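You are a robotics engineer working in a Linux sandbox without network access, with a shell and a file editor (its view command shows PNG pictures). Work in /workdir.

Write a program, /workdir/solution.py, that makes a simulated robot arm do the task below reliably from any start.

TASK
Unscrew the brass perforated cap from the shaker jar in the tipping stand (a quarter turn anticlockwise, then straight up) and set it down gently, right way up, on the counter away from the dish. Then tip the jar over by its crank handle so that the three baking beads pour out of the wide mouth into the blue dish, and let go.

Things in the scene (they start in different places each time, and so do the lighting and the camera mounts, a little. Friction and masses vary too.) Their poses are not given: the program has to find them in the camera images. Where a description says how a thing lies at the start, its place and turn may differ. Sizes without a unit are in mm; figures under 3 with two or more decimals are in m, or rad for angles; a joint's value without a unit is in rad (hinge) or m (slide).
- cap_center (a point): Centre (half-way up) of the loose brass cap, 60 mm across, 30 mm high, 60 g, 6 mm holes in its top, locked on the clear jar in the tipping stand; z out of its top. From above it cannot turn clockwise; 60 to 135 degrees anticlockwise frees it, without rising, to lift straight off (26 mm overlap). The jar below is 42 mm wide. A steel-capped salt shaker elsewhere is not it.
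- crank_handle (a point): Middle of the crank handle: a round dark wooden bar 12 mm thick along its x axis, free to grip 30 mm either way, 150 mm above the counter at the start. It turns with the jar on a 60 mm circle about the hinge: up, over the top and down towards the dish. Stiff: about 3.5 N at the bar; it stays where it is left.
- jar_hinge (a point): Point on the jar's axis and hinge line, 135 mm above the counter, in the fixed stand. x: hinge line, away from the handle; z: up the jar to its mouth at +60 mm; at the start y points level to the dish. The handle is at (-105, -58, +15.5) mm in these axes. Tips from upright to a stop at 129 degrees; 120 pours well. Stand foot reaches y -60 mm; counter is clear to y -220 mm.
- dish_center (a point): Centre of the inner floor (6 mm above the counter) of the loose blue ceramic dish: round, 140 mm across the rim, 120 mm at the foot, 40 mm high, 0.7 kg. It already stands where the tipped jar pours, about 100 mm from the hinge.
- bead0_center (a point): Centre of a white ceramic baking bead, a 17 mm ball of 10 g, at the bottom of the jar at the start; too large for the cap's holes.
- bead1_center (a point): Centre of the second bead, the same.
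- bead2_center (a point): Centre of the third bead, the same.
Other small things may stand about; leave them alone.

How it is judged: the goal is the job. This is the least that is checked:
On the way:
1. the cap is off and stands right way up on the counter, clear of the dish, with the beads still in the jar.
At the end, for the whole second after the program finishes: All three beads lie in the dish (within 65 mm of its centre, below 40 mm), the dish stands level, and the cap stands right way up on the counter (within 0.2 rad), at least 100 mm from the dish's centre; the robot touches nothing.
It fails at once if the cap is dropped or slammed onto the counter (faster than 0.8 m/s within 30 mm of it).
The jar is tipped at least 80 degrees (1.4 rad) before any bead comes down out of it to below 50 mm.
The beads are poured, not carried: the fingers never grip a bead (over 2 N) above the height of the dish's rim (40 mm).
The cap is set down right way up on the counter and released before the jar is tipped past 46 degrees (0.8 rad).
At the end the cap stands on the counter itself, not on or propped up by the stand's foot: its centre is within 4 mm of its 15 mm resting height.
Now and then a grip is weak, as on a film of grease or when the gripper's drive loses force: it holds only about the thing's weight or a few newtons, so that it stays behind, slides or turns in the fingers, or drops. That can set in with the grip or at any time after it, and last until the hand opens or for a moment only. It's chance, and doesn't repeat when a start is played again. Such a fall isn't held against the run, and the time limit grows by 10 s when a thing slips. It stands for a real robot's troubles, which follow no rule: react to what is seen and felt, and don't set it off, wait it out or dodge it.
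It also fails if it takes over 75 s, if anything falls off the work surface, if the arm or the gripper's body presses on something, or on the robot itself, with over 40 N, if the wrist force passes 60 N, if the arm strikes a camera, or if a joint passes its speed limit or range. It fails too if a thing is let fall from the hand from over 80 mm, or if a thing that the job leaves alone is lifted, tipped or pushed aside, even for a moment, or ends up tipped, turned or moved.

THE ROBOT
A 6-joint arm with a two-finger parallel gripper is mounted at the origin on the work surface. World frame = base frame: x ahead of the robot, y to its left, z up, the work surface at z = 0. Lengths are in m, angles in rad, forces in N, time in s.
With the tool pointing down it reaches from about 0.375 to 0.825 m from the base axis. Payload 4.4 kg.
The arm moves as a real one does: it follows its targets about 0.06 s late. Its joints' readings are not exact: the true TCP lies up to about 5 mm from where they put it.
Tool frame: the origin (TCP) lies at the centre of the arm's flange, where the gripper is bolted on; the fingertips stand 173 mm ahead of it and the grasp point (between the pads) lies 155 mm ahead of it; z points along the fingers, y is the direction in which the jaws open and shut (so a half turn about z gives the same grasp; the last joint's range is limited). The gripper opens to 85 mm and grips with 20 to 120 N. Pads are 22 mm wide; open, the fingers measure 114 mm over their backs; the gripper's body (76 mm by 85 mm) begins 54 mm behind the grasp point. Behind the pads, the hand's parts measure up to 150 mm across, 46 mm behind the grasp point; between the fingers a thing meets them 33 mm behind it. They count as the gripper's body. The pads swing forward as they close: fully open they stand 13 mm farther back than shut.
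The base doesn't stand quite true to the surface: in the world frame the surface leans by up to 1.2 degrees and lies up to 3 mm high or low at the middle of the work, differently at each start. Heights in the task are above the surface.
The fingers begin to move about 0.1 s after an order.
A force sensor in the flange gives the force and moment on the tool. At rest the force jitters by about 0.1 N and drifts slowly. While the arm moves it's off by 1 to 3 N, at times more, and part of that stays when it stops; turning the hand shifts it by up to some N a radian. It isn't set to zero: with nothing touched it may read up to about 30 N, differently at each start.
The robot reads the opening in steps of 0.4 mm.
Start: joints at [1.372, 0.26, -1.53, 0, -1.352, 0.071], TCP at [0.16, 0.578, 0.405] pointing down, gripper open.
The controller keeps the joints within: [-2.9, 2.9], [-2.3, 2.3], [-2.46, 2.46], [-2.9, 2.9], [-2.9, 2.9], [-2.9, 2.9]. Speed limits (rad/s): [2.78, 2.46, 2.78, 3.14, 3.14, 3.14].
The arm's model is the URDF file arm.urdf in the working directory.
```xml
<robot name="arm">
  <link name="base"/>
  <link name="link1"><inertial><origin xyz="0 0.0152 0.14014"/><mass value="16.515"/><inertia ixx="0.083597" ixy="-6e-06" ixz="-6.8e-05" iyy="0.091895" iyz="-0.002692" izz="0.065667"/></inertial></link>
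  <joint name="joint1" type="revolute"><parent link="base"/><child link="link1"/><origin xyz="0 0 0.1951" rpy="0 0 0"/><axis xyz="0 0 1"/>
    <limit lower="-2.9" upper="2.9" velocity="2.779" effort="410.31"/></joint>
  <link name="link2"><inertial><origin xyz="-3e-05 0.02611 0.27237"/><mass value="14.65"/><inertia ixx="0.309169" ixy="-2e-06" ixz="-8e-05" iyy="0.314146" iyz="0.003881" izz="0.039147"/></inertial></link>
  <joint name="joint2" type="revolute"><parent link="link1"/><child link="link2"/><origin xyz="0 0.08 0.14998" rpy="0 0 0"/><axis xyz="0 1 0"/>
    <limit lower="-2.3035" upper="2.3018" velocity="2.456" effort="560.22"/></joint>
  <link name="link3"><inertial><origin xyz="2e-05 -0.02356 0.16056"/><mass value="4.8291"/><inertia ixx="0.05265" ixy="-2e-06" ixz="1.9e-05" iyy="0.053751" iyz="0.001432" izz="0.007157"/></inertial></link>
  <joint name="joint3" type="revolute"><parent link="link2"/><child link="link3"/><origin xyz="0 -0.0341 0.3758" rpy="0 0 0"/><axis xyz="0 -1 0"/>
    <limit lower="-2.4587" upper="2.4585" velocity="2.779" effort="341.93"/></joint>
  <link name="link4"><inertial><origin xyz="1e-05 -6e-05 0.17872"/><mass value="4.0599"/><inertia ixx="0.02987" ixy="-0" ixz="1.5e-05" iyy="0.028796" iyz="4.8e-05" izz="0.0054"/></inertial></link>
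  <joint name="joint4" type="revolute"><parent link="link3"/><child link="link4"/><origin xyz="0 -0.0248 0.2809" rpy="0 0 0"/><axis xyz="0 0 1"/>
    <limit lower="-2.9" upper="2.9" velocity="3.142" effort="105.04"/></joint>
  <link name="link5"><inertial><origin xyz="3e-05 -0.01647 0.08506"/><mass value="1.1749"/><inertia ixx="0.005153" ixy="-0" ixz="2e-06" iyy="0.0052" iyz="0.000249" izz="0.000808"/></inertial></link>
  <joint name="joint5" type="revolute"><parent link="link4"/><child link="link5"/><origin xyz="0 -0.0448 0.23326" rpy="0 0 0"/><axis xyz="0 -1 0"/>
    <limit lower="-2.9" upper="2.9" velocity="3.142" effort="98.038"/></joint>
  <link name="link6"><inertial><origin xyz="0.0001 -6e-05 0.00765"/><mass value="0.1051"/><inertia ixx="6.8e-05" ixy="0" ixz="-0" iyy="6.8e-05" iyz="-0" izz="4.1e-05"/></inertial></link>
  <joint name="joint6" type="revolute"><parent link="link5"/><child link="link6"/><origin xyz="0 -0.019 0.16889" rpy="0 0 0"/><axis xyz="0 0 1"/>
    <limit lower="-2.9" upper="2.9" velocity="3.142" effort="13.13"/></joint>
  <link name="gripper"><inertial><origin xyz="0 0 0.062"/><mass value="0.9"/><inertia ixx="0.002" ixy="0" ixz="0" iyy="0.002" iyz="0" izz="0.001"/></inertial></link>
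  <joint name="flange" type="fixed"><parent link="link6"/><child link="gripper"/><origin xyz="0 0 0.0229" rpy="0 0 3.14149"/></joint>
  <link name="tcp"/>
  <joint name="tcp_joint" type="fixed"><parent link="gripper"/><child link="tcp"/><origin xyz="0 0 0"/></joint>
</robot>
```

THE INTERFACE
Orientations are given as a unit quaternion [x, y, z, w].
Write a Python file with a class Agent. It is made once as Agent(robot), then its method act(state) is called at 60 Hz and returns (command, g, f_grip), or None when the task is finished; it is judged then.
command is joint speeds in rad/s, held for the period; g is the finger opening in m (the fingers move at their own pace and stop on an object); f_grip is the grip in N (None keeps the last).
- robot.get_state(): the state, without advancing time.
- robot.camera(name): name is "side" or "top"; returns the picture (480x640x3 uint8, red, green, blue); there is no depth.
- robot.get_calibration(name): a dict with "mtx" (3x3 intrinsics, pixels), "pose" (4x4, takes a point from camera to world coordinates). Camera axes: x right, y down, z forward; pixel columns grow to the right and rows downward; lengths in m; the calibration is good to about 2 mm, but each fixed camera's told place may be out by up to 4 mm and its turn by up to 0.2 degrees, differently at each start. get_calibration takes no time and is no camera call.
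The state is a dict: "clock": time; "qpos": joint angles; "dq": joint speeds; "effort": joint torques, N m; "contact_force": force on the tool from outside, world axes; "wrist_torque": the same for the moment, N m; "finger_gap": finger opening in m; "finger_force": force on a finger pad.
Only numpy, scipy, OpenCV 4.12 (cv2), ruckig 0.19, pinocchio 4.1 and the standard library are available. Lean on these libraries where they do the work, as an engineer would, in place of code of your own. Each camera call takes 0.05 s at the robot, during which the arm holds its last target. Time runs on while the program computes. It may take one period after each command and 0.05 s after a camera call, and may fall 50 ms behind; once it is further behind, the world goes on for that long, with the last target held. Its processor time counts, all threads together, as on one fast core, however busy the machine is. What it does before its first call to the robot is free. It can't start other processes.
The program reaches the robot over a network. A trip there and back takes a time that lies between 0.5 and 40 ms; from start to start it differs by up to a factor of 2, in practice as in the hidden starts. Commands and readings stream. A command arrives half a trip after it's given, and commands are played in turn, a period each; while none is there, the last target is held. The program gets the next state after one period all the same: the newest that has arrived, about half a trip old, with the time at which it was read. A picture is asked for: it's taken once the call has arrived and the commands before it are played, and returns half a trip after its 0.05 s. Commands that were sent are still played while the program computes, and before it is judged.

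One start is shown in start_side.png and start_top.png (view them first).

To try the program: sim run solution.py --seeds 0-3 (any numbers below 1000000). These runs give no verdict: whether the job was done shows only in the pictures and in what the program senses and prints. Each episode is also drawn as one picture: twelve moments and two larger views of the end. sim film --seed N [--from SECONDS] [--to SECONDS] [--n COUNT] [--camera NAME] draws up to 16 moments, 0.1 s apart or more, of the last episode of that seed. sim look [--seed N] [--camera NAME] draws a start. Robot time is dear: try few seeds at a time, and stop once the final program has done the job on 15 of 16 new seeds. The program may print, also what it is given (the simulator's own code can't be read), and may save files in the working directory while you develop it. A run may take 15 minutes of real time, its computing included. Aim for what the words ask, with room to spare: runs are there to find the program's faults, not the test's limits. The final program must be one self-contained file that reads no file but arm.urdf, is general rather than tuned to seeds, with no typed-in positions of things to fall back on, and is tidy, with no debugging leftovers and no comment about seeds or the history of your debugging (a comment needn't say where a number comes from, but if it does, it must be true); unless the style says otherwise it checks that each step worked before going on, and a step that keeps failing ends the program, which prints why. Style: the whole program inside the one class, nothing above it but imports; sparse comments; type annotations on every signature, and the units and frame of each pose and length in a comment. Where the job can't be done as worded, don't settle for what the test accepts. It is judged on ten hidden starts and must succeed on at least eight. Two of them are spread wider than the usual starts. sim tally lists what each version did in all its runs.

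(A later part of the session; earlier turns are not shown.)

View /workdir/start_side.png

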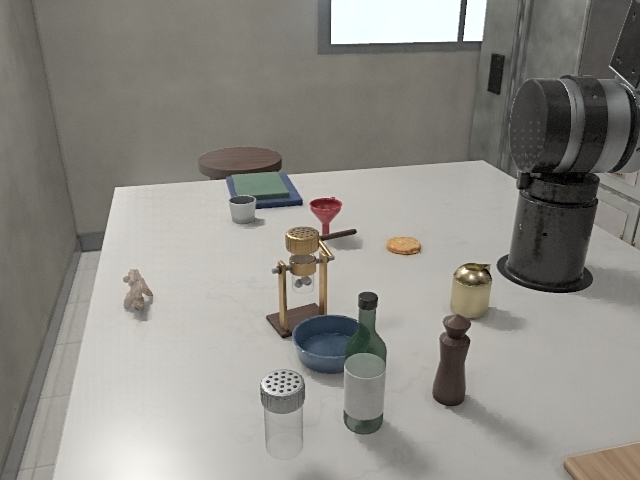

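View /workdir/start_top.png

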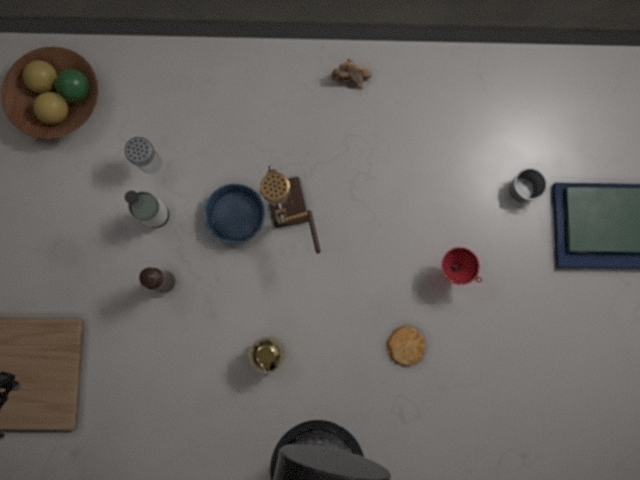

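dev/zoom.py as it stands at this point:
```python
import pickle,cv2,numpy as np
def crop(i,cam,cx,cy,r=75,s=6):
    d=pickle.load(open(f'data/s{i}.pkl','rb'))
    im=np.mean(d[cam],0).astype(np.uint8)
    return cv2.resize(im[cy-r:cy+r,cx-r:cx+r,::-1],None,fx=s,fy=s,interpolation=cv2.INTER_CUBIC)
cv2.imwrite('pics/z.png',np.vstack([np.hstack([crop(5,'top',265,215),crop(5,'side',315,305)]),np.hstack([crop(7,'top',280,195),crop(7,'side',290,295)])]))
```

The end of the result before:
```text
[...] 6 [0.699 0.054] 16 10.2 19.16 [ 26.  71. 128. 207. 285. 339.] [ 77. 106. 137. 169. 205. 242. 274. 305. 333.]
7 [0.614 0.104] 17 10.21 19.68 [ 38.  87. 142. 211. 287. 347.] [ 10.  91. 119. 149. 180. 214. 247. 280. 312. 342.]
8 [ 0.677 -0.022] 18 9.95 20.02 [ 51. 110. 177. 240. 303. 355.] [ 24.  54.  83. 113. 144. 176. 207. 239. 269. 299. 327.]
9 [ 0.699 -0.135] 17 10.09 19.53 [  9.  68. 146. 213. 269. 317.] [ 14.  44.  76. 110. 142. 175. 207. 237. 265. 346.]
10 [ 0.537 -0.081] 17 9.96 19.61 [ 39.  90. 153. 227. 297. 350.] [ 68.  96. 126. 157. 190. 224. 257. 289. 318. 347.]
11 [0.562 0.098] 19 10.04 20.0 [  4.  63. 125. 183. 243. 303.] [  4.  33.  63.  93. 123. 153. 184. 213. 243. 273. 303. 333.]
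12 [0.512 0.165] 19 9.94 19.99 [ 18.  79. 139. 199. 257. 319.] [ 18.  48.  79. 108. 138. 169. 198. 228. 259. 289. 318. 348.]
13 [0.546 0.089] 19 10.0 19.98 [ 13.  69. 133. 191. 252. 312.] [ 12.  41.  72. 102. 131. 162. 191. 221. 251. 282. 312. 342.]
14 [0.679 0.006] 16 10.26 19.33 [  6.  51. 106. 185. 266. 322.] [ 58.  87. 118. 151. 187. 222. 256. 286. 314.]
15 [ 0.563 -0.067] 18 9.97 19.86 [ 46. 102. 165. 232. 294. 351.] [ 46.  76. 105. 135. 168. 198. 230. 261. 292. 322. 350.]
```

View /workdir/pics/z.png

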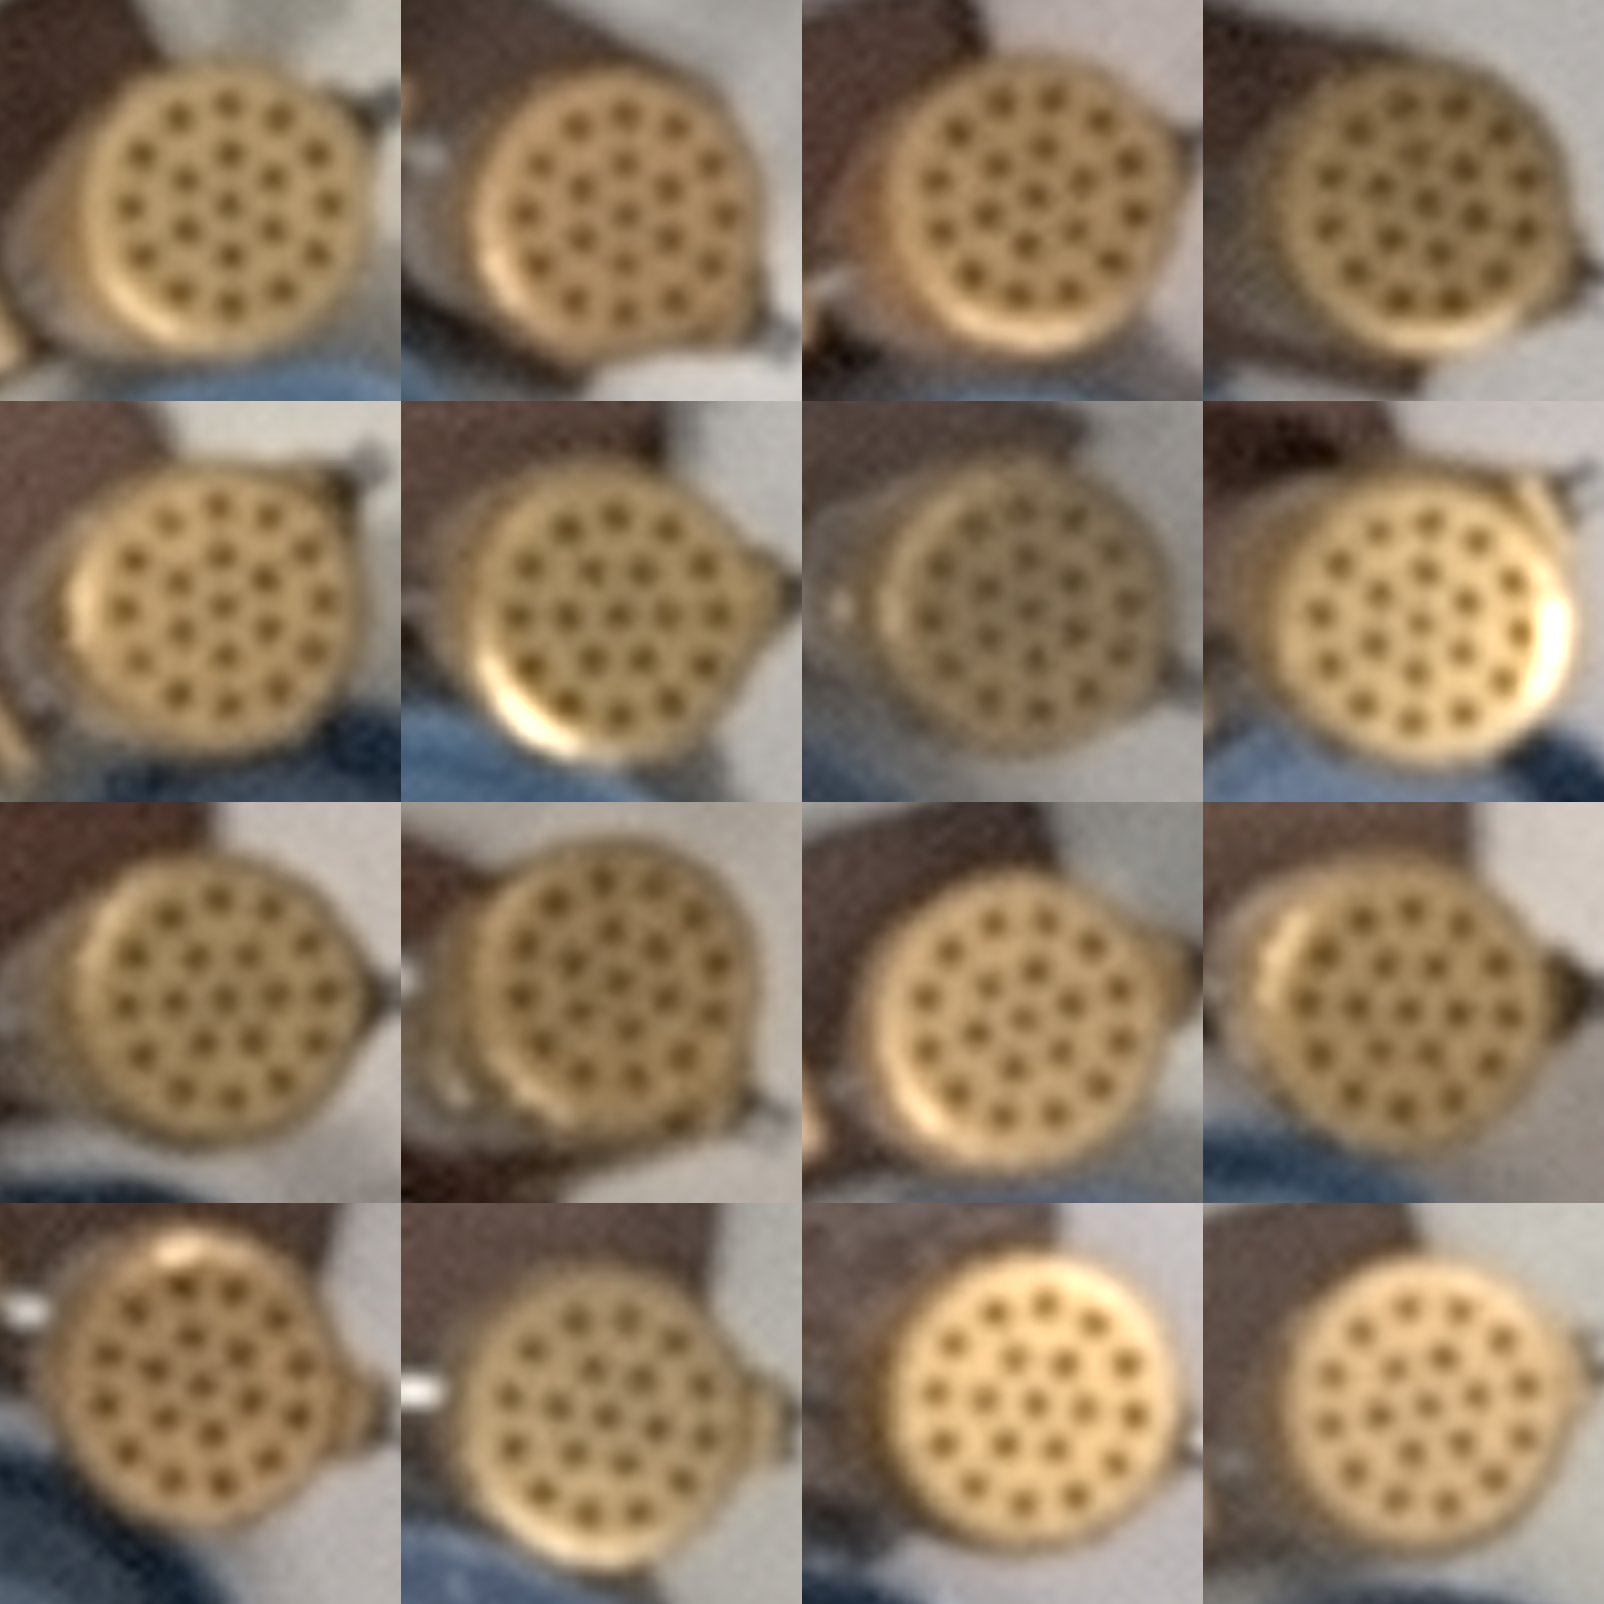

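```bash
cd /workdir; cat > solution.py <<'E'
from collections.abc import Callable, Generator
from typing import Any

import cv2
import numpy as np
import pinocchio as pin


class Agent:
    """Takes the cap off the shaker jar, sets it down and cranks the jar over the dish.

    Lengths are in m, angles in rad, forces in N. Poses are 4x4 matrices in the world frame
    unless a comment says otherwise. A hand pose is the tool frame moved to the grasp point.
    The stand frame is the jar's hinge frame with the jar upright.
    """

    class Failure(Exception):
        """A step that cannot be completed."""

    Steps = Generator[np.ndarray, None, Any]  # yields joint speeds, rad/s

    DT = 1 / 60
    GRASP_DEPTH = 0.155  # m, flange to grasp point along tool z
    TIP_DEPTH = 0.018  # m, grasp point to the shut fingertips along tool z
    OPEN = 0.085  # m, finger gap
    TRAVEL_Z = 0.33  # m, world height of the grasp point when passing over things

    HINGE_Z = 0.135  # m, above the counter
    CAP_TOP = 0.064  # m, stand z of the top of the cap on the jar
    CAP_WIDTH = 0.060  # m
    CAP_HEIGHT = 0.030  # m
    CAP_GRIP = 0.003  # m, grasp point below the cap's top
    HANDLE = np.array([-0.105, -0.058, 0.0155])  # m, stand frame, jar upright
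    BAR_WIDTH = 0.012  # m
    POUR = np.radians(120)

    def __init__(self, robot: Any) -> None:
        self.robot = robot
        self.model = pin.buildModelFromUrdf("arm.urdf")
        tcp = self.model.frames[self.model.getFrameId("tcp")]
        grasp = tcp.placement * pin.SE3(np.eye(3), np.array([0, 0, self.GRASP_DEPTH]))
        self.grasp_id = self.model.addFrame(
            pin.Frame("grasp", tcp.parentJoint, grasp, pin.FrameType.OP_FRAME))
        self.data = self.model.createData()
        self.state: dict[str, Any] = {}
        self.q = np.zeros(6)  # rad, joint targets
        self.gap = self.OPEN  # m, ordered finger gap
        self.grip = 20.0
        self.force_zero = np.zeros(3)  # N, world axes
        self.stand = np.eye(4)  # m, stand frame in the world, as the cameras see it
        self.dish = np.zeros(3)  # m, world, centre of the rim
        self.shift = np.zeros(3)  # m, world, from where a thing is seen to where it is felt
        self.steps = self.job()

    def act(self, state: dict[str, Any]) -> tuple[np.ndarray, float, float] | None:
        self.state = state
        try:
            return next(self.steps), self.gap, self.grip
        except StopIteration:
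            return None
        except self.Failure as failure:
            print(f"Stopped at {state['clock']:.1f} s: {failure}")
            return None

    # The job

    def job(self) -> Steps:
        self.q = np.array(self.state["qpos"])
        self.find_stand()
        print('stand', self.stand[:3, 3], np.degrees(self.stand_yaw()), self.dish)
        yield from self.feel_cap()
        yield from self.unscrew()
        yield from self.set_down(self.at_stand([0, -0.145, 0]))
        yield from self.stand_back()
        print('cap', self.find_cap(self.photo('top'), self.stand[:3, 3], self.CAP_HEIGHT, .25))
        self.photo('side')
        yield from self.crank(0.0, self.POUR)
        yield from self.stand_back()
        self.photo('top'); self.photo('side')

    def feel_cap(self) -> Steps:
        seen = self.at_stand([0, 0, self.CAP_TOP])
        yaw = self.stand_yaw() + np.pi / 2
        self.gap = 0.02
        above = self.pose(seen + [0, 0, self.TIP_DEPTH + 0.016], yaw)
        yield from self.travel(above, spare_turn=np.pi / 2)
        if not (yield from self.touch_down(0.032)):
            raise self.Failure("the cap is not under the fingers")
        top = self.hand(self.state["qpos"])[2, 3] - self.TIP_DEPTH
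        self.shift[2] = top - seen[2]
        yield from self.move(self.moved([0, 0, 0.008]), 0.3)
        yield from self.open()
        yield from self.move(self.moved([0, 0, top - self.CAP_GRIP - self.hand()[2, 3]]), 0.6)
        yield from self.centre(self.CAP_WIDTH)
        yield from self.move(self.turned(-np.pi / 2), 1.1)
        yield from self.centre(self.CAP_WIDTH)
        self.shift[:2] = self.hand()[:2, 3] - seen[:2]
        print('shift', self.shift)

    def unscrew(self) -> Steps:
        yield from self.close(self.CAP_WIDTH, 40)
        yield from self.move(self.turned(np.radians(97)), 1.8, soft=np.eye(3))
        yield from self.tare()
        yield from self.move(self.moved([0, 0, 0.042]), 1.3, soft=np.diag([1, 1, 0]),
                             until=lambda: self.force()[2] < -15)

    def set_down(self, spot: np.ndarray) -> Steps:
        """spot: m, world; its height is ignored."""
        over = self.hand()
        over[:2, 3] = spot[:2] + self.shift[:2]
        yield from self.move(over, 0.9)
        over[2, 3] = self.shift[2] + self.CAP_HEIGHT - self.CAP_GRIP + 0.014
        yield from self.move(over, 1.0)
        print('touch', (yield from self.touch_down(0.026)), self.hand()[2, 3] - self.shift[2])
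        yield from self.open()

    def crank(self, start: float, end: float) -> Steps:
        lean = np.radians(35)
        def at(angle: float) -> np.ndarray:
            return self.pose(self.handle(angle) + self.shift, self.stand_yaw(),
                             lean * (1 - 2 * angle / self.POUR))
        self.gap = 0.045
        grasp = at(start)
        yield from self.travel(self.moved(-0.06 * grasp[:3, 2], grasp))
        if self.hand()[:3, 1] @ grasp[:3, 1] < 0:
            flip = np.diag([-1, -1, 1, 1])
        else:
            flip = np.eye(4)
        yield from self.move(grasp @ flip, 0.8)
        yield from self.centre(self.BAR_WIDTH)
        off = self.hand()[:3, 3] - grasp[:3, 3]
        print('handle off', off)
        yield from self.close(self.BAR_WIDTH, 25)
        mid = np.radians(85)
        yield from self.follow(lambda s: self.moved(off, at(start + s * (mid - start))) @ flip, 2.5, soft=np.eye(3))
        off = self.hand()[:3, 3] - at(mid)[:3, 3]
        yield from self.follow(lambda s: self.moved(off, at(mid + s * (end - mid))) @ flip, 3.0, soft=np.eye(3))
        yield from self.wait(0.7)
        yield from self.open(0.045)
        yield from self.move(self.moved(-0.06 * self.hand()[:3, 2]), 0.6)

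    # Hand skills

    def force(self) -> np.ndarray:
        return self.state["contact_force"] - self.force_zero

    def tare(self) -> Steps:
        yield from self.wait(0.2)
        readings = []
        for _ in range(5):
            readings.append(self.state["contact_force"])
            yield np.zeros(6)
        self.force_zero = np.mean(readings, axis=0)

    def open(self, gap: float = OPEN) -> Steps:
        """gap: m."""
        self.gap = gap
        if not (yield from self.wait(2.0, lambda: self.state["finger_gap"] > gap - 0.003)):
            raise self.Failure("the fingers do not open")

    def close(self, width: float, grip: float) -> Steps:
        """Grips a thing `width` m across and returns whether it is held."""
        self.grip = grip
        self.gap = 0.0
        yield from self.wait(0.6)
        print('closed', self.state['finger_gap'], self.state['finger_force'], self.force())
        return self.holds(width)

    def holds(self, width: float) -> bool:
        """width: m."""
        return abs(self.state["finger_gap"] - width) < 0.004

    def centre(self, width: float) -> Steps:
        """Centres the jaws on a thing `width` m across, from the gap at the first touch."""
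        yield from self.tare()
        jaw, wide = self.hand()[:3, 1], self.gap
        self.grip = 20.0
        while abs(self.force() @ jaw) < 1.5 and self.state["finger_gap"] > width + 0.0005:
            self.gap -= 0.025 * self.DT
            if self.gap < width - 0.01:
                break
            yield np.zeros(6)
        slack = max(self.state["finger_gap"] - width, 0) / 2
        print('centre', self.state['finger_gap'], self.force() @ jaw)
        self.gap = min(wide, width + 0.02)
        yield from self.move(self.moved(np.sign(self.force() @ jaw) * slack * jaw), 0.4)

    def touch_down(self, depth: float) -> Steps:
        """Lowers the hand by at most `depth` m and returns whether it touched something."""
        yield from self.tare()
        for _ in range(int(depth / (0.015 * self.DT))):
            if self.force()[2] > 4:
                return True
            yield self.step_to(self.solve(self.moved([0, 0, -0.015 * self.DT]), self.q))
        return False

    # Motion

    def hand(self, q: np.ndarray | None = None) -> np.ndarray:
        """Hand pose (m, world) at the joints q, by default at the joint targets."""
        pin.framesForwardKinematics(self.model, self.data, self.q if q is None else np.array(q))
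        return self.data.oMf[self.grasp_id].homogeneous.copy()

    @staticmethod
    def pose(point: np.ndarray, yaw: float, lean: float = 0.0) -> np.ndarray:
        """Hand pose at `point` (m, world): pointing down, leant about its x axis."""
        return pin.SE3(pin.rpy.rpyToMatrix(np.pi + lean, 0, yaw), np.array(point)).homogeneous

    def moved(self, offset: Any, pose: np.ndarray | None = None) -> np.ndarray:
        """`pose` (m, world; by default the hand's) displaced by `offset` (m, world)."""
        result = self.hand() if pose is None else pose.copy()
        result[:3, 3] += offset
        return result

    def turned(self, angle: float) -> np.ndarray:
        """The hand pose (m, world) turned anticlockwise about the vertical."""
        result = self.hand()
        result[:3, :3] = pin.rpy.rpyToMatrix(0, 0, angle) @ result[:3, :3]
        return result

    def solve(self, pose: np.ndarray, seed: np.ndarray) -> np.ndarray:
        """Joints near `seed` for a hand pose (m, world)."""
        q, goal = seed.copy(), pin.SE3(pose)
        for _ in range(60):
            error = pin.log6(pin.SE3(self.hand(q)).actInv(goal)).vector
            if np.linalg.norm(error) < 1e-6:
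                return q
            jacobian = pin.computeFrameJacobian(self.model, self.data, q, self.grasp_id)
            step = np.linalg.solve(jacobian.T @ jacobian + 1e-6 * np.eye(6), jacobian.T @ error)
            q += step * min(1, 0.3 / np.abs(step).max())
        raise self.Failure(f"the point {pose[:3, 3].round(3)} is out of reach")

    def step_to(self, q: np.ndarray) -> np.ndarray:
        speed = (q - self.q) / self.DT
        speed /= max(1, np.max(np.abs(speed) / (0.85 * self.model.velocityLimit)))
        self.q = self.q + speed * self.DT
        return speed

    def wait(self, duration: float, until: Callable[[], bool] | None = None) -> Steps:
        for _ in range(round(duration / self.DT)):
            if until and until():
                return True
            yield np.zeros(6)
        return False

    def ramp(self, duration: float) -> np.ndarray:
        t = np.linspace(0, 1, max(2, round(duration / self.DT) + 1))[1:]
        return t ** 3 * (10 - 15 * t + 6 * t * t)

    def follow(self, path: Callable[[float], np.ndarray], duration: float,
               soft: np.ndarray | None = None, until: Callable[[], bool] | None = None) -> Steps:
        """Follows hand poses (m, world) from path(0) to path(1), giving way to force in the
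        directions that `soft` projects on. Returns whether `until` cut it short."""
        give = np.zeros(3)  # m, world
        for s in self.ramp(duration):
            if until and until():
                return True
            if soft is not None:
                force = soft @ self.force()
                give += 3e-4 * self.DT * force * max(0, 1 - 4 / (np.linalg.norm(force) + 1e-9))
            yield self.step_to(self.solve(self.moved(give, path(s)), self.q))
        return False

    def move(self, goal: np.ndarray, duration: float, soft: np.ndarray | None = None,
             until: Callable[[], bool] | None = None) -> Steps:
        """Moves the hand in a straight line to `goal` (m, world)."""
        start = self.hand()
        turn = pin.log3(goal[:3, :3] @ start[:3, :3].T)

        def line(s: float) -> np.ndarray:
            return pin.SE3(pin.exp3(s * turn) @ start[:3, :3],
                           (1 - s) * start[:3, 3] + s * goal[:3, 3]).homogeneous

        return (yield from self.follow(line, duration, soft, until))

    def swing(self, q: np.ndarray) -> Steps:
        start = self.q.copy()
        duration = 0.3 + 2.6 * np.max(np.abs(q - start) / self.model.velocityLimit)
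        for s in self.ramp(duration):
            yield self.step_to(start + s * (q - start))

    def rise(self) -> Steps:
        height = self.TRAVEL_Z - self.hand()[2, 3]
        if height > 0.005:
            yield from self.move(self.moved([0, 0, height]), 0.4 + 2 * height)

    def travel(self, goal: np.ndarray, spare_turn: float = 0.0) -> Steps:
        """Goes up, across and down to the hand pose `goal` (m, world) or its half turn."""
        yield from self.rise()
        over = self.moved([0, 0, self.TRAVEL_Z - goal[2, 3]], goal)
        seed = np.array([np.arctan2(goal[1, 3], goal[0, 3]), 0.3, -1.5, 0, -1.3, 0])
        q = self.solve(over, seed)
        q[5] = (q[5] + spare_turn / 2 + np.pi / 2) % np.pi - np.pi / 2 - spare_turn / 2
        yield from self.swing(q)
        drop = self.TRAVEL_Z - goal[2, 3]
        yield from self.move(self.moved([0, 0, -drop]), 0.4 + 2.5 * drop)

    def stand_back(self) -> Steps:
        """Takes the arm out of the top camera's view of the stand."""
        yield from self.rise()
        bearing = np.arctan2(self.stand[1, 3], self.stand[0, 3]) + 0.85
        point = [0.45 * np.cos(bearing), 0.45 * np.sin(bearing), self.TRAVEL_Z]
        q = self.solve(self.pose(np.array(point), bearing), np.array([bearing, 0.3, -1.5, 0, -1.3, 0]))
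        q[5] = self.q[5]
        yield from self.swing(q)

    # The stand

    def stand_yaw(self) -> float:
        return float(np.arctan2(self.stand[1, 0], self.stand[0, 0]))

    def at_stand(self, points: Any) -> np.ndarray:
        """Takes points (m) from the stand frame to the world."""
        return np.asarray(points) @ self.stand[:3, :3].T + self.stand[:3, 3]

    def handle(self, angle: float) -> np.ndarray:
        """Middle of the handle (m, world) with the jar tipped by `angle`."""
        return self.at_stand(pin.rpy.rpyToMatrix(-angle, 0, 0) @ self.HANDLE)

    # Vision

    def photo(self, camera: str) -> np.ndarray:
        return np.mean([self.robot.camera(camera) for _ in range(2)], axis=0, dtype=np.float32)

    def sample(self, image: np.ndarray, points: np.ndarray, camera: str = "top") -> np.ndarray:
        """The image's colours at a 2-D array of points (m, world)."""
        calibration = self.robot.get_calibration(camera)
        pose = np.asarray(calibration["pose"])
        pixels = (points - pose[:3, 3]) @ (pose[:3, :3] @ np.asarray(calibration["mtx"]).T)
        pixels = (pixels[..., :2] / pixels[..., 2:]).astype(np.float32)
        return cv2.remap(image, pixels, None, cv2.INTER_CUBIC, borderMode=cv2.BORDER_REPLICATE)

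    @staticmethod
    def grid(centre: Any, z: float, half: float, pitch: float) -> np.ndarray:
        """Level square of points (m, world) at height z, `half` m either side of `centre`."""
        steps = pitch * np.arange(-round(half / pitch), round(half / pitch) + 1)
        x, y = np.meshgrid(centre[0] + steps, centre[1] + steps)
        return np.dstack([x, y, np.full_like(x, z)])

    @staticmethod
    def warmth(colours: np.ndarray) -> np.ndarray:
        """Positive for brass and wood, negative for blue, whatever the brightness."""
        return (colours[..., 0] - colours[..., 2]) / (colours[..., 0] + colours[..., 2] + 1)

    def find_dish(self, image: np.ndarray) -> np.ndarray | None:
        """Centre of the dish's rim (m, world), searched for over the arm's reach."""
        points = self.grid([0.5, 0], 0.04, 0.55, 0.0025)
        warmth = self.warmth(self.sample(image, points))
        blue = (warmth < np.median(warmth) - 0.09).astype(np.float32)
        radius = np.linalg.norm(self.grid([0, 0], 0, 0.09, 0.0025), axis=2)
        disc, ring = radius < 0.07, (radius > 0.073) & (radius < 0.088)
        score = cv2.filter2D(blue, -1, disc / disc.sum() - ring / ring.sum())
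        _, best, _, (col, row) = cv2.minMaxLoc(score)
        print('dish', best)
        return points[row, col] if best > 0.55 else None

    def find_cap(self, image: np.ndarray, near: np.ndarray, z: float,
                 half: float) -> tuple[np.ndarray, float]:
        """Best match (m, world) for the cap's holes at height z, and its correlation."""
        points = self.grid(near, z, half, 0.001)
        colours = self.sample(image, points)
        red = np.log(np.maximum(colours[..., 0], 1))
        detail = cv2.GaussianBlur(red, (0, 0), 1) - cv2.GaussianBlur(red, (0, 0), 3)
        patch = self.grid([0, 0], 0, 0.024, 0.001) @ [1, 1j, 0]
        window = (np.abs(patch) < 0.0235).astype(np.float32)
        holes = np.r_[0, 0.01 * np.exp(1j * np.pi / 3 * np.arange(6)),
                      0.02 * np.exp(1j * np.pi / 6 * np.arange(12))]
        match = np.zeros_like(detail)
        for turn in np.radians(np.arange(0, 60, 5)):
            distance = np.abs(patch[..., None] - holes * np.exp(1j * turn))
            pattern = -np.exp(-0.5 * (distance / 0.0025) ** 2).sum(axis=2)
            pattern = window * (pattern - pattern[window > 0].mean())
            match = np.maximum(match, cv2.filter2D(detail, -1, pattern / np.linalg.norm(pattern)))
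        match /= np.sqrt(np.maximum(cv2.filter2D(detail ** 2, -1, window), 1e-3))
        warmth = self.warmth(colours)
        match *= cv2.blur(warmth, (31, 31)) > np.median(warmth) + 0.1
        _, best, _, (col, row) = cv2.minMaxLoc(match)
        return points[row, col], best

    def bar_contrast(self, image: np.ndarray, middle: np.ndarray, axis: np.ndarray,
                     camera: str = "top") -> float:
        """How much darker than both its sides a bar at `middle` (m, world) along `axis` is."""
        eye = np.asarray(self.robot.get_calibration(camera)["pose"])[:3, 3]
        across = np.cross(axis, middle - eye)
        across /= np.linalg.norm(across)
        along = np.linspace(-0.028, 0.028, 15)[:, None, None] * axis
        points = middle + along + np.array([-0.011, 0.011, -0.003, 0, 0.003])[:, None] * across
        shade = np.log(np.maximum(self.sample(image, points, camera).mean(axis=2), 1))
        return float(np.mean(shade[:, :2].min(axis=1) - shade[:, 2:].mean(axis=1)))

    def find_stand(self) -> None:
        image = self.photo("top")
        dish = self.find_dish(image)
        if dish is None:
            raise self.Failure("the dish is not in view")
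        cap, match = self.find_cap(image, dish, self.HINGE_Z + self.CAP_TOP, 0.17)
        if match < 0.5:
            raise self.Failure("there is no brass cap beside the dish")
        hinge = np.array([cap[0], cap[1], self.HINGE_Z])
        rough = np.arctan2(dish[1] - cap[1], dish[0] - cap[0]) - np.pi / 2
        turns = [pin.rpy.rpyToMatrix(0, 0, rough + d) for d in np.radians(np.arange(-25, 25, 0.25))]
        contrast = [self.bar_contrast(image, hinge + r @ self.HANDLE, r[:, 0]) for r in turns]
        if max(contrast) < 0.2:
            raise self.Failure("the crank handle is not in view")
        print('match', match, max(contrast), np.argmax(contrast) / 4 - 25)
        self.stand = pin.SE3(turns[np.argmax(contrast)], hinge).homogeneous
        self.dish = dish
E
cat > dev/off.py <<'E'
import sys,pickle,time,numpy as np,cv2
sys.path.insert(0,'.')
from solution import Agent
np.set_printoptions(precision=4,suppress=True,linewidth=170)
class R:
    def __init__(s,d): s.d=d; s.k=0
    def camera(s,n): s.k+=1; return s.d[n][s.k%2]
    def get_calibration(s,n): return s.d[n+'_cal']
if __name__=='__main__':
  for i in range(16):
    a=Agent(R(pickle.load(open(f'data/s{i}.pkl','rb')))); t=time.process_time(); a.find_stand()
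    print(i,a.stand[:3,3],np.degrees(a.stand_yaw()).round(1),(np.linalg.inv(a.stand)@np.r_[a.dish,1])[:2],round(time.process_time()-t,2))
E
python3 dev/off.py | paste - - -
```

```text
dish 0.9738669395446777	match 0.9453713893890381 0.9545060992240906 2.0	0 [ 0.6195 -0.094   0.135 ] -28.8 [0.0036 0.1035] 0.14
dish 0.9648836255073547	match 0.9475553631782532 0.8905655145645142 -4.25	1 [0.618  0.0255 0.135 ] 27.1 [-0.0075  0.1016] 0.13
dish 0.985708475112915	match 0.941582202911377 0.6556045413017273 0.5	2 [ 0.62   -0.0885  0.135 ] -19.5 [0.0009 0.1022] 0.12
dish 0.9563087224960327	match 0.903634786605835 0.6219472289085388 -2.0	3 [ 0.6395 -0.07    0.135 ] 13.9 [-0.0034  0.0987] 0.13
dish 0.9265006184577942	match 0.8974305987358093 0.9036745429039001 0.75	4 [ 0.598  -0.0465  0.135 ] -35.1 [0.0013 0.0974] 0.13
dish 0.9657003283500671	match 0.9021868705749512 0.9448769688606262 -4.0	5 [0.5785 0.1205 0.135 ] -0.6 [-0.0071  0.1019] 0.14
dish 0.9297672510147095	match 0.9381298422813416 0.6344681978225708 2.5	6 [0.705  0.0555 0.135 ] 19.7 [0.0044 0.1014] 0.13
dish 0.9003674983978271	match 0.9477792382240295 0.7567244172096252 -3.0	7 [0.6175 0.108  0.135 ] -25.4 [-0.0055  0.1048] 0.14
dish 0.959575355052948	match 0.934556782245636 0.8885144591331482 1.5	8 [ 0.6825 -0.0225  0.135 ] -4.2 [0.0026 0.1005] 0.12
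dish 0.9832584857940674	match 0.9227491021156311 0.9455071091651917 0.5	9 [ 0.703 -0.139  0.135] 22.5 [0.0009 0.1014] 0.13
dish 0.9330339431762695	match 0.8785827159881592 0.7222380042076111 -1.5	10 [ 0.541 -0.078  0.135] -18.8 [-0.0026  0.0974] 0.13
dish 0.9685586094856262	match 0.9074419736862183 0.9626374840736389 -2.0	11 [0.5625 0.0995 0.135 ] 0.8 [-0.0036  0.1031] 0.13
dish 0.9285423159599304	match 0.8908824324607849 0.89942866563797 -0.5	12 [0.512 0.161 0.135] 15.5 [-0.0009  0.0978] 0.13
dish 0.9587587118148804	match 0.9277220368385315 0.6938449740409851 -5.0	13 [0.5475 0.0915 0.135 ] 6.2 [-0.009   0.1026] 0.14
dish 0.9681503176689148	match 0.9568113088607788 0.8027717471122742 0.75	14 [0.6855 0.006  0.135 ] 8.2 [0.0013 0.0998] 0.13
dish 0.9203757047653198	match 0.9268785119056702 0.8044148683547974 -2.25	15 [ 0.568 -0.067  0.135] -17.8 [-0.004   0.1006] 0.2
```

```bash
cd /workdir; mkdir -p logs; cat > dev/wrap.py <<'E'

import pickle as _pk
_Base = Agent
class _R:
    def __init__(s, r, log): s.r=r; s.log=log
    def camera(s,n):
        im=s.r.camera(n); s.log['ims'].append((s.log['t'][-1] if s.log['t'] else 0,n,im)); return im
    def get_calibration(s,n): return s.r.get_calibration(n)
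    def get_state(s): return s.r.get_state()
class Agent(_Base):
    def __init__(s, r):
        np.set_printoptions(precision=4,suppress=True,linewidth=170)
        s.L={'ims':[],'t':[],'rows':[]}
        super().__init__(_R(r,s.L))
    def act(s, st):
        s.L['t'].append(st['clock'])
        try: out=super().act(st)
        except Exception:
            import traceback; print(traceback.format_exc()); out=None
        g=s.steps; names=[]
        while g is not None and hasattr(g,'gi_code'): names.append(g.gi_code.co_name); g=g.gi_yieldfrom
        s.L['rows'].append((dict(st),s.q.copy(),s.gap,s.force_zero.copy(),'/'.join(names[1:])))
        if out is None or len(s.L['t'])==4200:
            for n in('top','side'): s.L[n+'_cal']=s.robot.get_calibration(n)
            s.L['stand']=s.stand; s.L['shift']=s.shift; s.L['dish']=s.dish
            k='%06d'%int(s.L['top_cal']['pose'][0,3]*1e6); _pk.dump(s.L,open(f'logs/k{k}.pkl','wb')); print('KEY',k)
        return out
E
cat > dev/run.sh <<'E'
cd /workdir; cat ${2:-solution.py} dev/wrap.py > dev/logged.py
sim run dev/logged.py --seeds $1 | awk '/^seed/{s=$2; sub(":","",s)} /KEY/{system("mv logs/k"$2".pkl logs/s"s".pkl"); next} {print}'
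E
cat > dev/plot.py <<'E'
import sys,pickle,numpy as np,cv2
sys.path.insert(0,'.')
from solution import Agent
def load(i):
    L=pickle.load(open(f'logs/s{i}.pkl','rb')); a=Agent(None); r=L['rows']; S=L['stand']
    D=dict(t=np.array(L['t']),F=np.array([x[0]['contact_force']-x[3] for x in r])@S[:3,:3],M=np.array([x[0]['wrist_torque'] for x in r])@S[:3,:3],
      gap=np.array([x[0]['finger_gap'] for x in r])*1e3,gc=np.array([x[2] for x in r])*1e3,ff=np.array([x[0]['finger_force'] for x in r]),
      p=(np.array([a.hand(x[0]['qpos'])[:3,3] for x in r])-S[:3,3]-L['shift'])@S[:3,:3]*1e3,pc=(np.array([a.hand(x[1])[:3,3] for x in r])-S[:3,3]-L['shift'])@S[:3,:3]*1e3,n=[x[4] for x in r],q=np.array([x[1] for x in r]))
    return L,D
if __name__=='__main__':
    L,D=load(sys.argv[1]); t=D['t']; t0,t1=(float(sys.argv[2]),float(sys.argv[3])) if len(sys.argv)>2 else (0,t[-1]); m=(t>=t0)&(t<=t1)
    W,H=1700,250; out=[]
    for name,Y in [('F',D['F']),('M',D['M']-D['M'][0]),('gap,cmd,ff',np.c_[D['gap'],D['gc'],D['ff']]),('p',np.clip(D['p'],-200,200)),('p-pc',np.clip(D['p']-D['pc'],-3,3))]:
        im=np.full((H,W,3),255,np.uint8); Y=Y[m]; lo,hi=Y.min(),Y.max()+1e-6; X=50+(t[m]-t0)/(t1-t0)*(W-60)
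        for s in range(int(t0)+1,int(t1)+1):
            x=int(50+(s-t0)/(t1-t0)*(W-60)); cv2.line(im,(x,0),(x,H),(230,)*3); cv2.putText(im,str(s),(x,H-2),0,.4,(0,0,0))
        for v in np.linspace(lo,hi,6):
            y=int(H-15-(v-lo)/(hi-lo)*(H-30)); cv2.line(im,(50,y),(W,y),(230,)*3); cv2.putText(im,'%.2f'%v,(0,y),0,.4,(0,0,0))
        for k,c in enumerate([(0,0,220),(0,160,0),(220,0,0)]): cv2.polylines(im,[np.c_[X,H-15-(Y[:,k]-lo)/(hi-lo)*(H-30)].astype(np.int32)],False,c)
        cv2.putText(im,name,(60,15),0,.5,(0,0,0)); out.append(im)
    cv2.imwrite('pics/plot.png',np.vstack(out))
    print(' | '.join('%.1f %s'%(t[i],n) for i,n in enumerate(D['n']) if m[i] and (i==0 or n.split('/')[:2]!=D['n'][i-1].split('/')[:2])))
E
time bash dev/run.sh 0; python3 dev/plot.py 0; ls pics
```

```text
seed 0: stopped at 4.54 s: the force at the wrist passed 60 N (4.54 s, 0.22 s of it while the program computed)
  peaks (forces smoothed over 0.04 s; joint_speed as a share of its limit): {'wrist_N': 60.16, 'joint_speed': 0.6}
  printed:
    dish 0.9738669395446777
    match 0.9453713893890381 0.9545060992240906 2.0
    stand [ 0.6195 -0.094   0.135 ] -28.77403610124822 [ 0.6725 -0.005   0.04  ]
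seed 0 drawn, picture: /workdir/pics/film_17_0.png
1 run
film_17_0.png
look_1.png
look_2.png
m_side.png
m_top.png
z.png

real	0m6.805s
user	0m0.018s
sys	0m0.017s
Traceback (most recent call last):
  File "/workdir/dev/plot.py", line 11, in <module>
    L,D=load(sys.argv[1]); t=D['t']; t0,t1=(float(sys.argv[2]),float(sys.argv[3])) if len(sys.argv)>2 else (0,t[-1]); m=(t>=t0)&(t<=t1)
        ~~~~^^^^^^^^^^^^^
  File "/workdir/dev/plot.py", line 5, in load
    L=pickle.load(open(f'logs/s{i}.pkl','rb')); a=Agent(None); r=L['rows']; S=L['stand']
                  ~~~~^^^^^^^^^^^^^^^^^^^^^^^
FileNotFoundError: [Errno 2] No such file or directory: 'logs/s0.pkl'
```

```bash
cd /workdir; sim film --seed 0 --from 3.4 --to 4.6 --n 6 --camera side
```

View /workdir/pics/film_17_0.png

```text
picture: /workdir/pics/part_0_0.png
```

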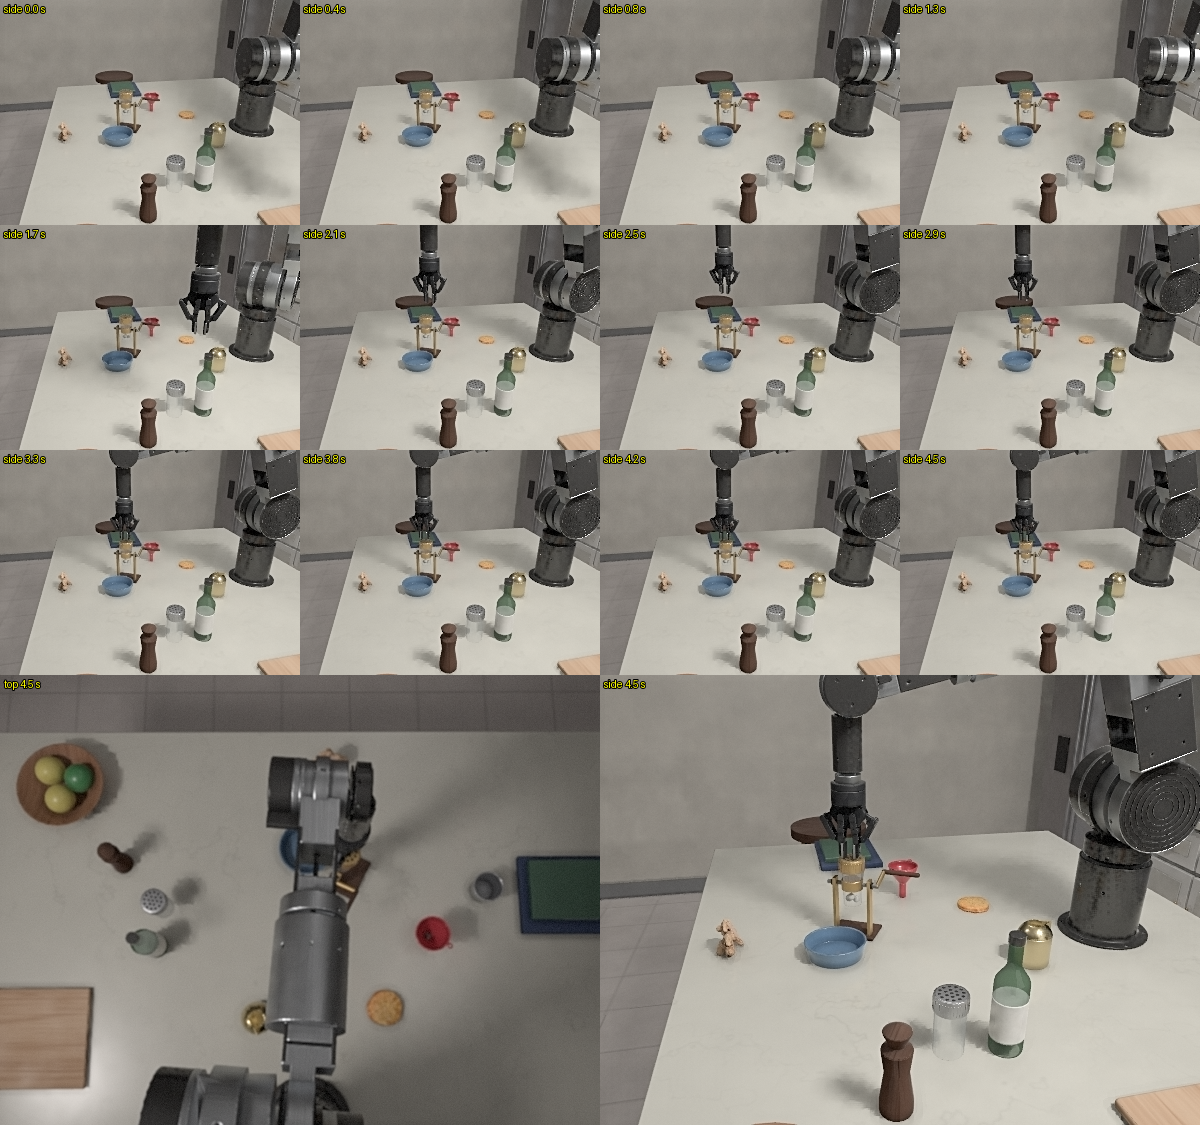

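```bash
cd /workdir; python3 - <<'E'
s=open('solution.py').read()
a=s.index("        self.gap = 0.02\n"); b=s.index("        yield from self.centre(self.CAP_WIDTH)")
s=s[:a]+"""        yield from self.travel(self.pose(seen + [0, 0, 0.02], yaw), spare_turn=np.pi / 2)
        yield from self.tare()
        yield from self.move(self.moved([0, 0, -0.02 - self.CAP_GRIP]), 0.9)
"""+s[b:]
s=s.replace("CAP_GRIP = 0.003","CAP_GRIP = 0.008")
s=s.replace("""        for _ in range(int(depth / (0.015 * self.DT))):
            if self.force()[2] > 4:
                return True
            yield self.step_to(self.solve(self.moved([0, 0, -0.015 * self.DT]), self.q))
""","""        for _ in range(int(depth / (0.006 * self.DT))):
            if self.force()[2] > 4:
                yield self.step_to(self.solve(self.moved([0, 0, 0.0005]), self.q))
                return True
            yield self.step_to(self.solve(self.moved([0, 0, -0.006 * self.DT]), self.q))
""")
s=s.replace("self.CAP_GRIP + 0.014","self.CAP_GRIP + 0.009").replace("self.CAP_WIDTH, 40)","self.CAP_WIDTH, 25)").replace("give += 3e-4","give += 1.5e-4")
open('solution.py','w').write(s)
E
cat > dev/wrap.py <<'E'

import pickle as _pk
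_Base = Agent
class _R:
    def __init__(s, r, o): s.r=r; s.o=o
    def camera(s,n):
        im=s.r.camera(n); s.o.put('im',(s.o.state['clock'],n,im)); return im
    def get_calibration(s,n): return s.r.get_calibration(n)
    def get_state(s): return s.r.get_state()
class Agent(_Base):
    def __init__(s, r):
        np.set_printoptions(precision=4,suppress=True,linewidth=170)
        super().__init__(_R(r,s)); s.f=None
    def put(s,k,v): _pk.dump((k,v),s.f); s.f.flush()
    def act(s, st):
        if s.f is None:
            cal={n+'_cal':s.robot.get_calibration(n) for n in('top','side')}
            k='%06d'%int(cal['top_cal']['pose'][0,3]*1e6); s.f=open(f'logs/k{k}.pkl','wb'); print('KEY',k); s.put('cal',cal)
        try: out=super().act(st)
        except Exception:
            import traceback; print(traceback.format_exc()); out=None
        g=s.steps; names=[]
        while g is not None and hasattr(g,'gi_code'): names.append(g.gi_code.co_name); g=g.gi_yieldfrom
        s.put('row',(dict(st),s.q,s.gap,s.force_zero,'/'.join(names[1:]),s.stand,s.shift,s.dish))
        return out
E
python3 - <<'E'
s=open('/workdir/dev/plot.py').read()
s=s.replace("def load(i):\n    L=pickle.load(open(f'logs/s{i}.pkl','rb'));","""def raw(i):
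    L={'ims':[],'rows':[]}; f=open(f'logs/s{i}.pkl','rb')
    while True:
        try: k,v=pickle.load(f)
        except Exception: break
        if k=='cal': L.update(v)
        else: L[k+'s'].append(v)
    L['t']=[r[0]['clock'] for r in L['rows']]; L['stand'],L['shift'],L['dish']=L['rows'][-1][5:8]
    return L
def load(i):
    L=raw(i);""")
open('/workdir/dev/plot.py','w').write(s)
E
bash dev/run.sh 0; python3 dev/plot.py 0
```

View /workdir/pics/plot.png

```text
seed 0: stopped at 14.45 s: the force at the wrist passed 60 N (14.45 s, 0.23 s of it while the program computed)
  peaks (forces smoothed over 0.04 s; joint_speed as a share of its limit): {'wrist_N': 70.65, 'joint_speed': 0.84}
  printed:
    dish 0.9738669395446777
    match 0.9453713893890381 0.9545060992240906 2.0
    stand [ 0.6195 -0.094   0.135 ] -28.77403610124822 [ 0.6725 -0.005   0.04  ]
    centre 0.060758999999999994 -2.6715397953061704
    centre 0.064242 2.0285028868210873
    shift [-0.0014 -0.0017  0.    ]
    closed 0.059985 2.635771185464364 [-0.5375 -0.0851 -0.1388]
seed 0 drawn, picture: /workdir/pics/film_18_0.png
1 run
0.0 feel_cap/travel/rise/move/follow | 3.2 feel_cap/tare/wait | 3.5 feel_cap/move/follow | 4.4 feel_cap/centre/tare/wait | 6.2 feel_cap/move/follow | 7.3 feel_cap/centre/tare/wait | 8.7 unscrew/close/wait | 9.3 unscrew/move/follow | 11.1 unscrew/tare/wait | 11.4 unscrew/move/follow | 12.7 set_down/move/follow
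```

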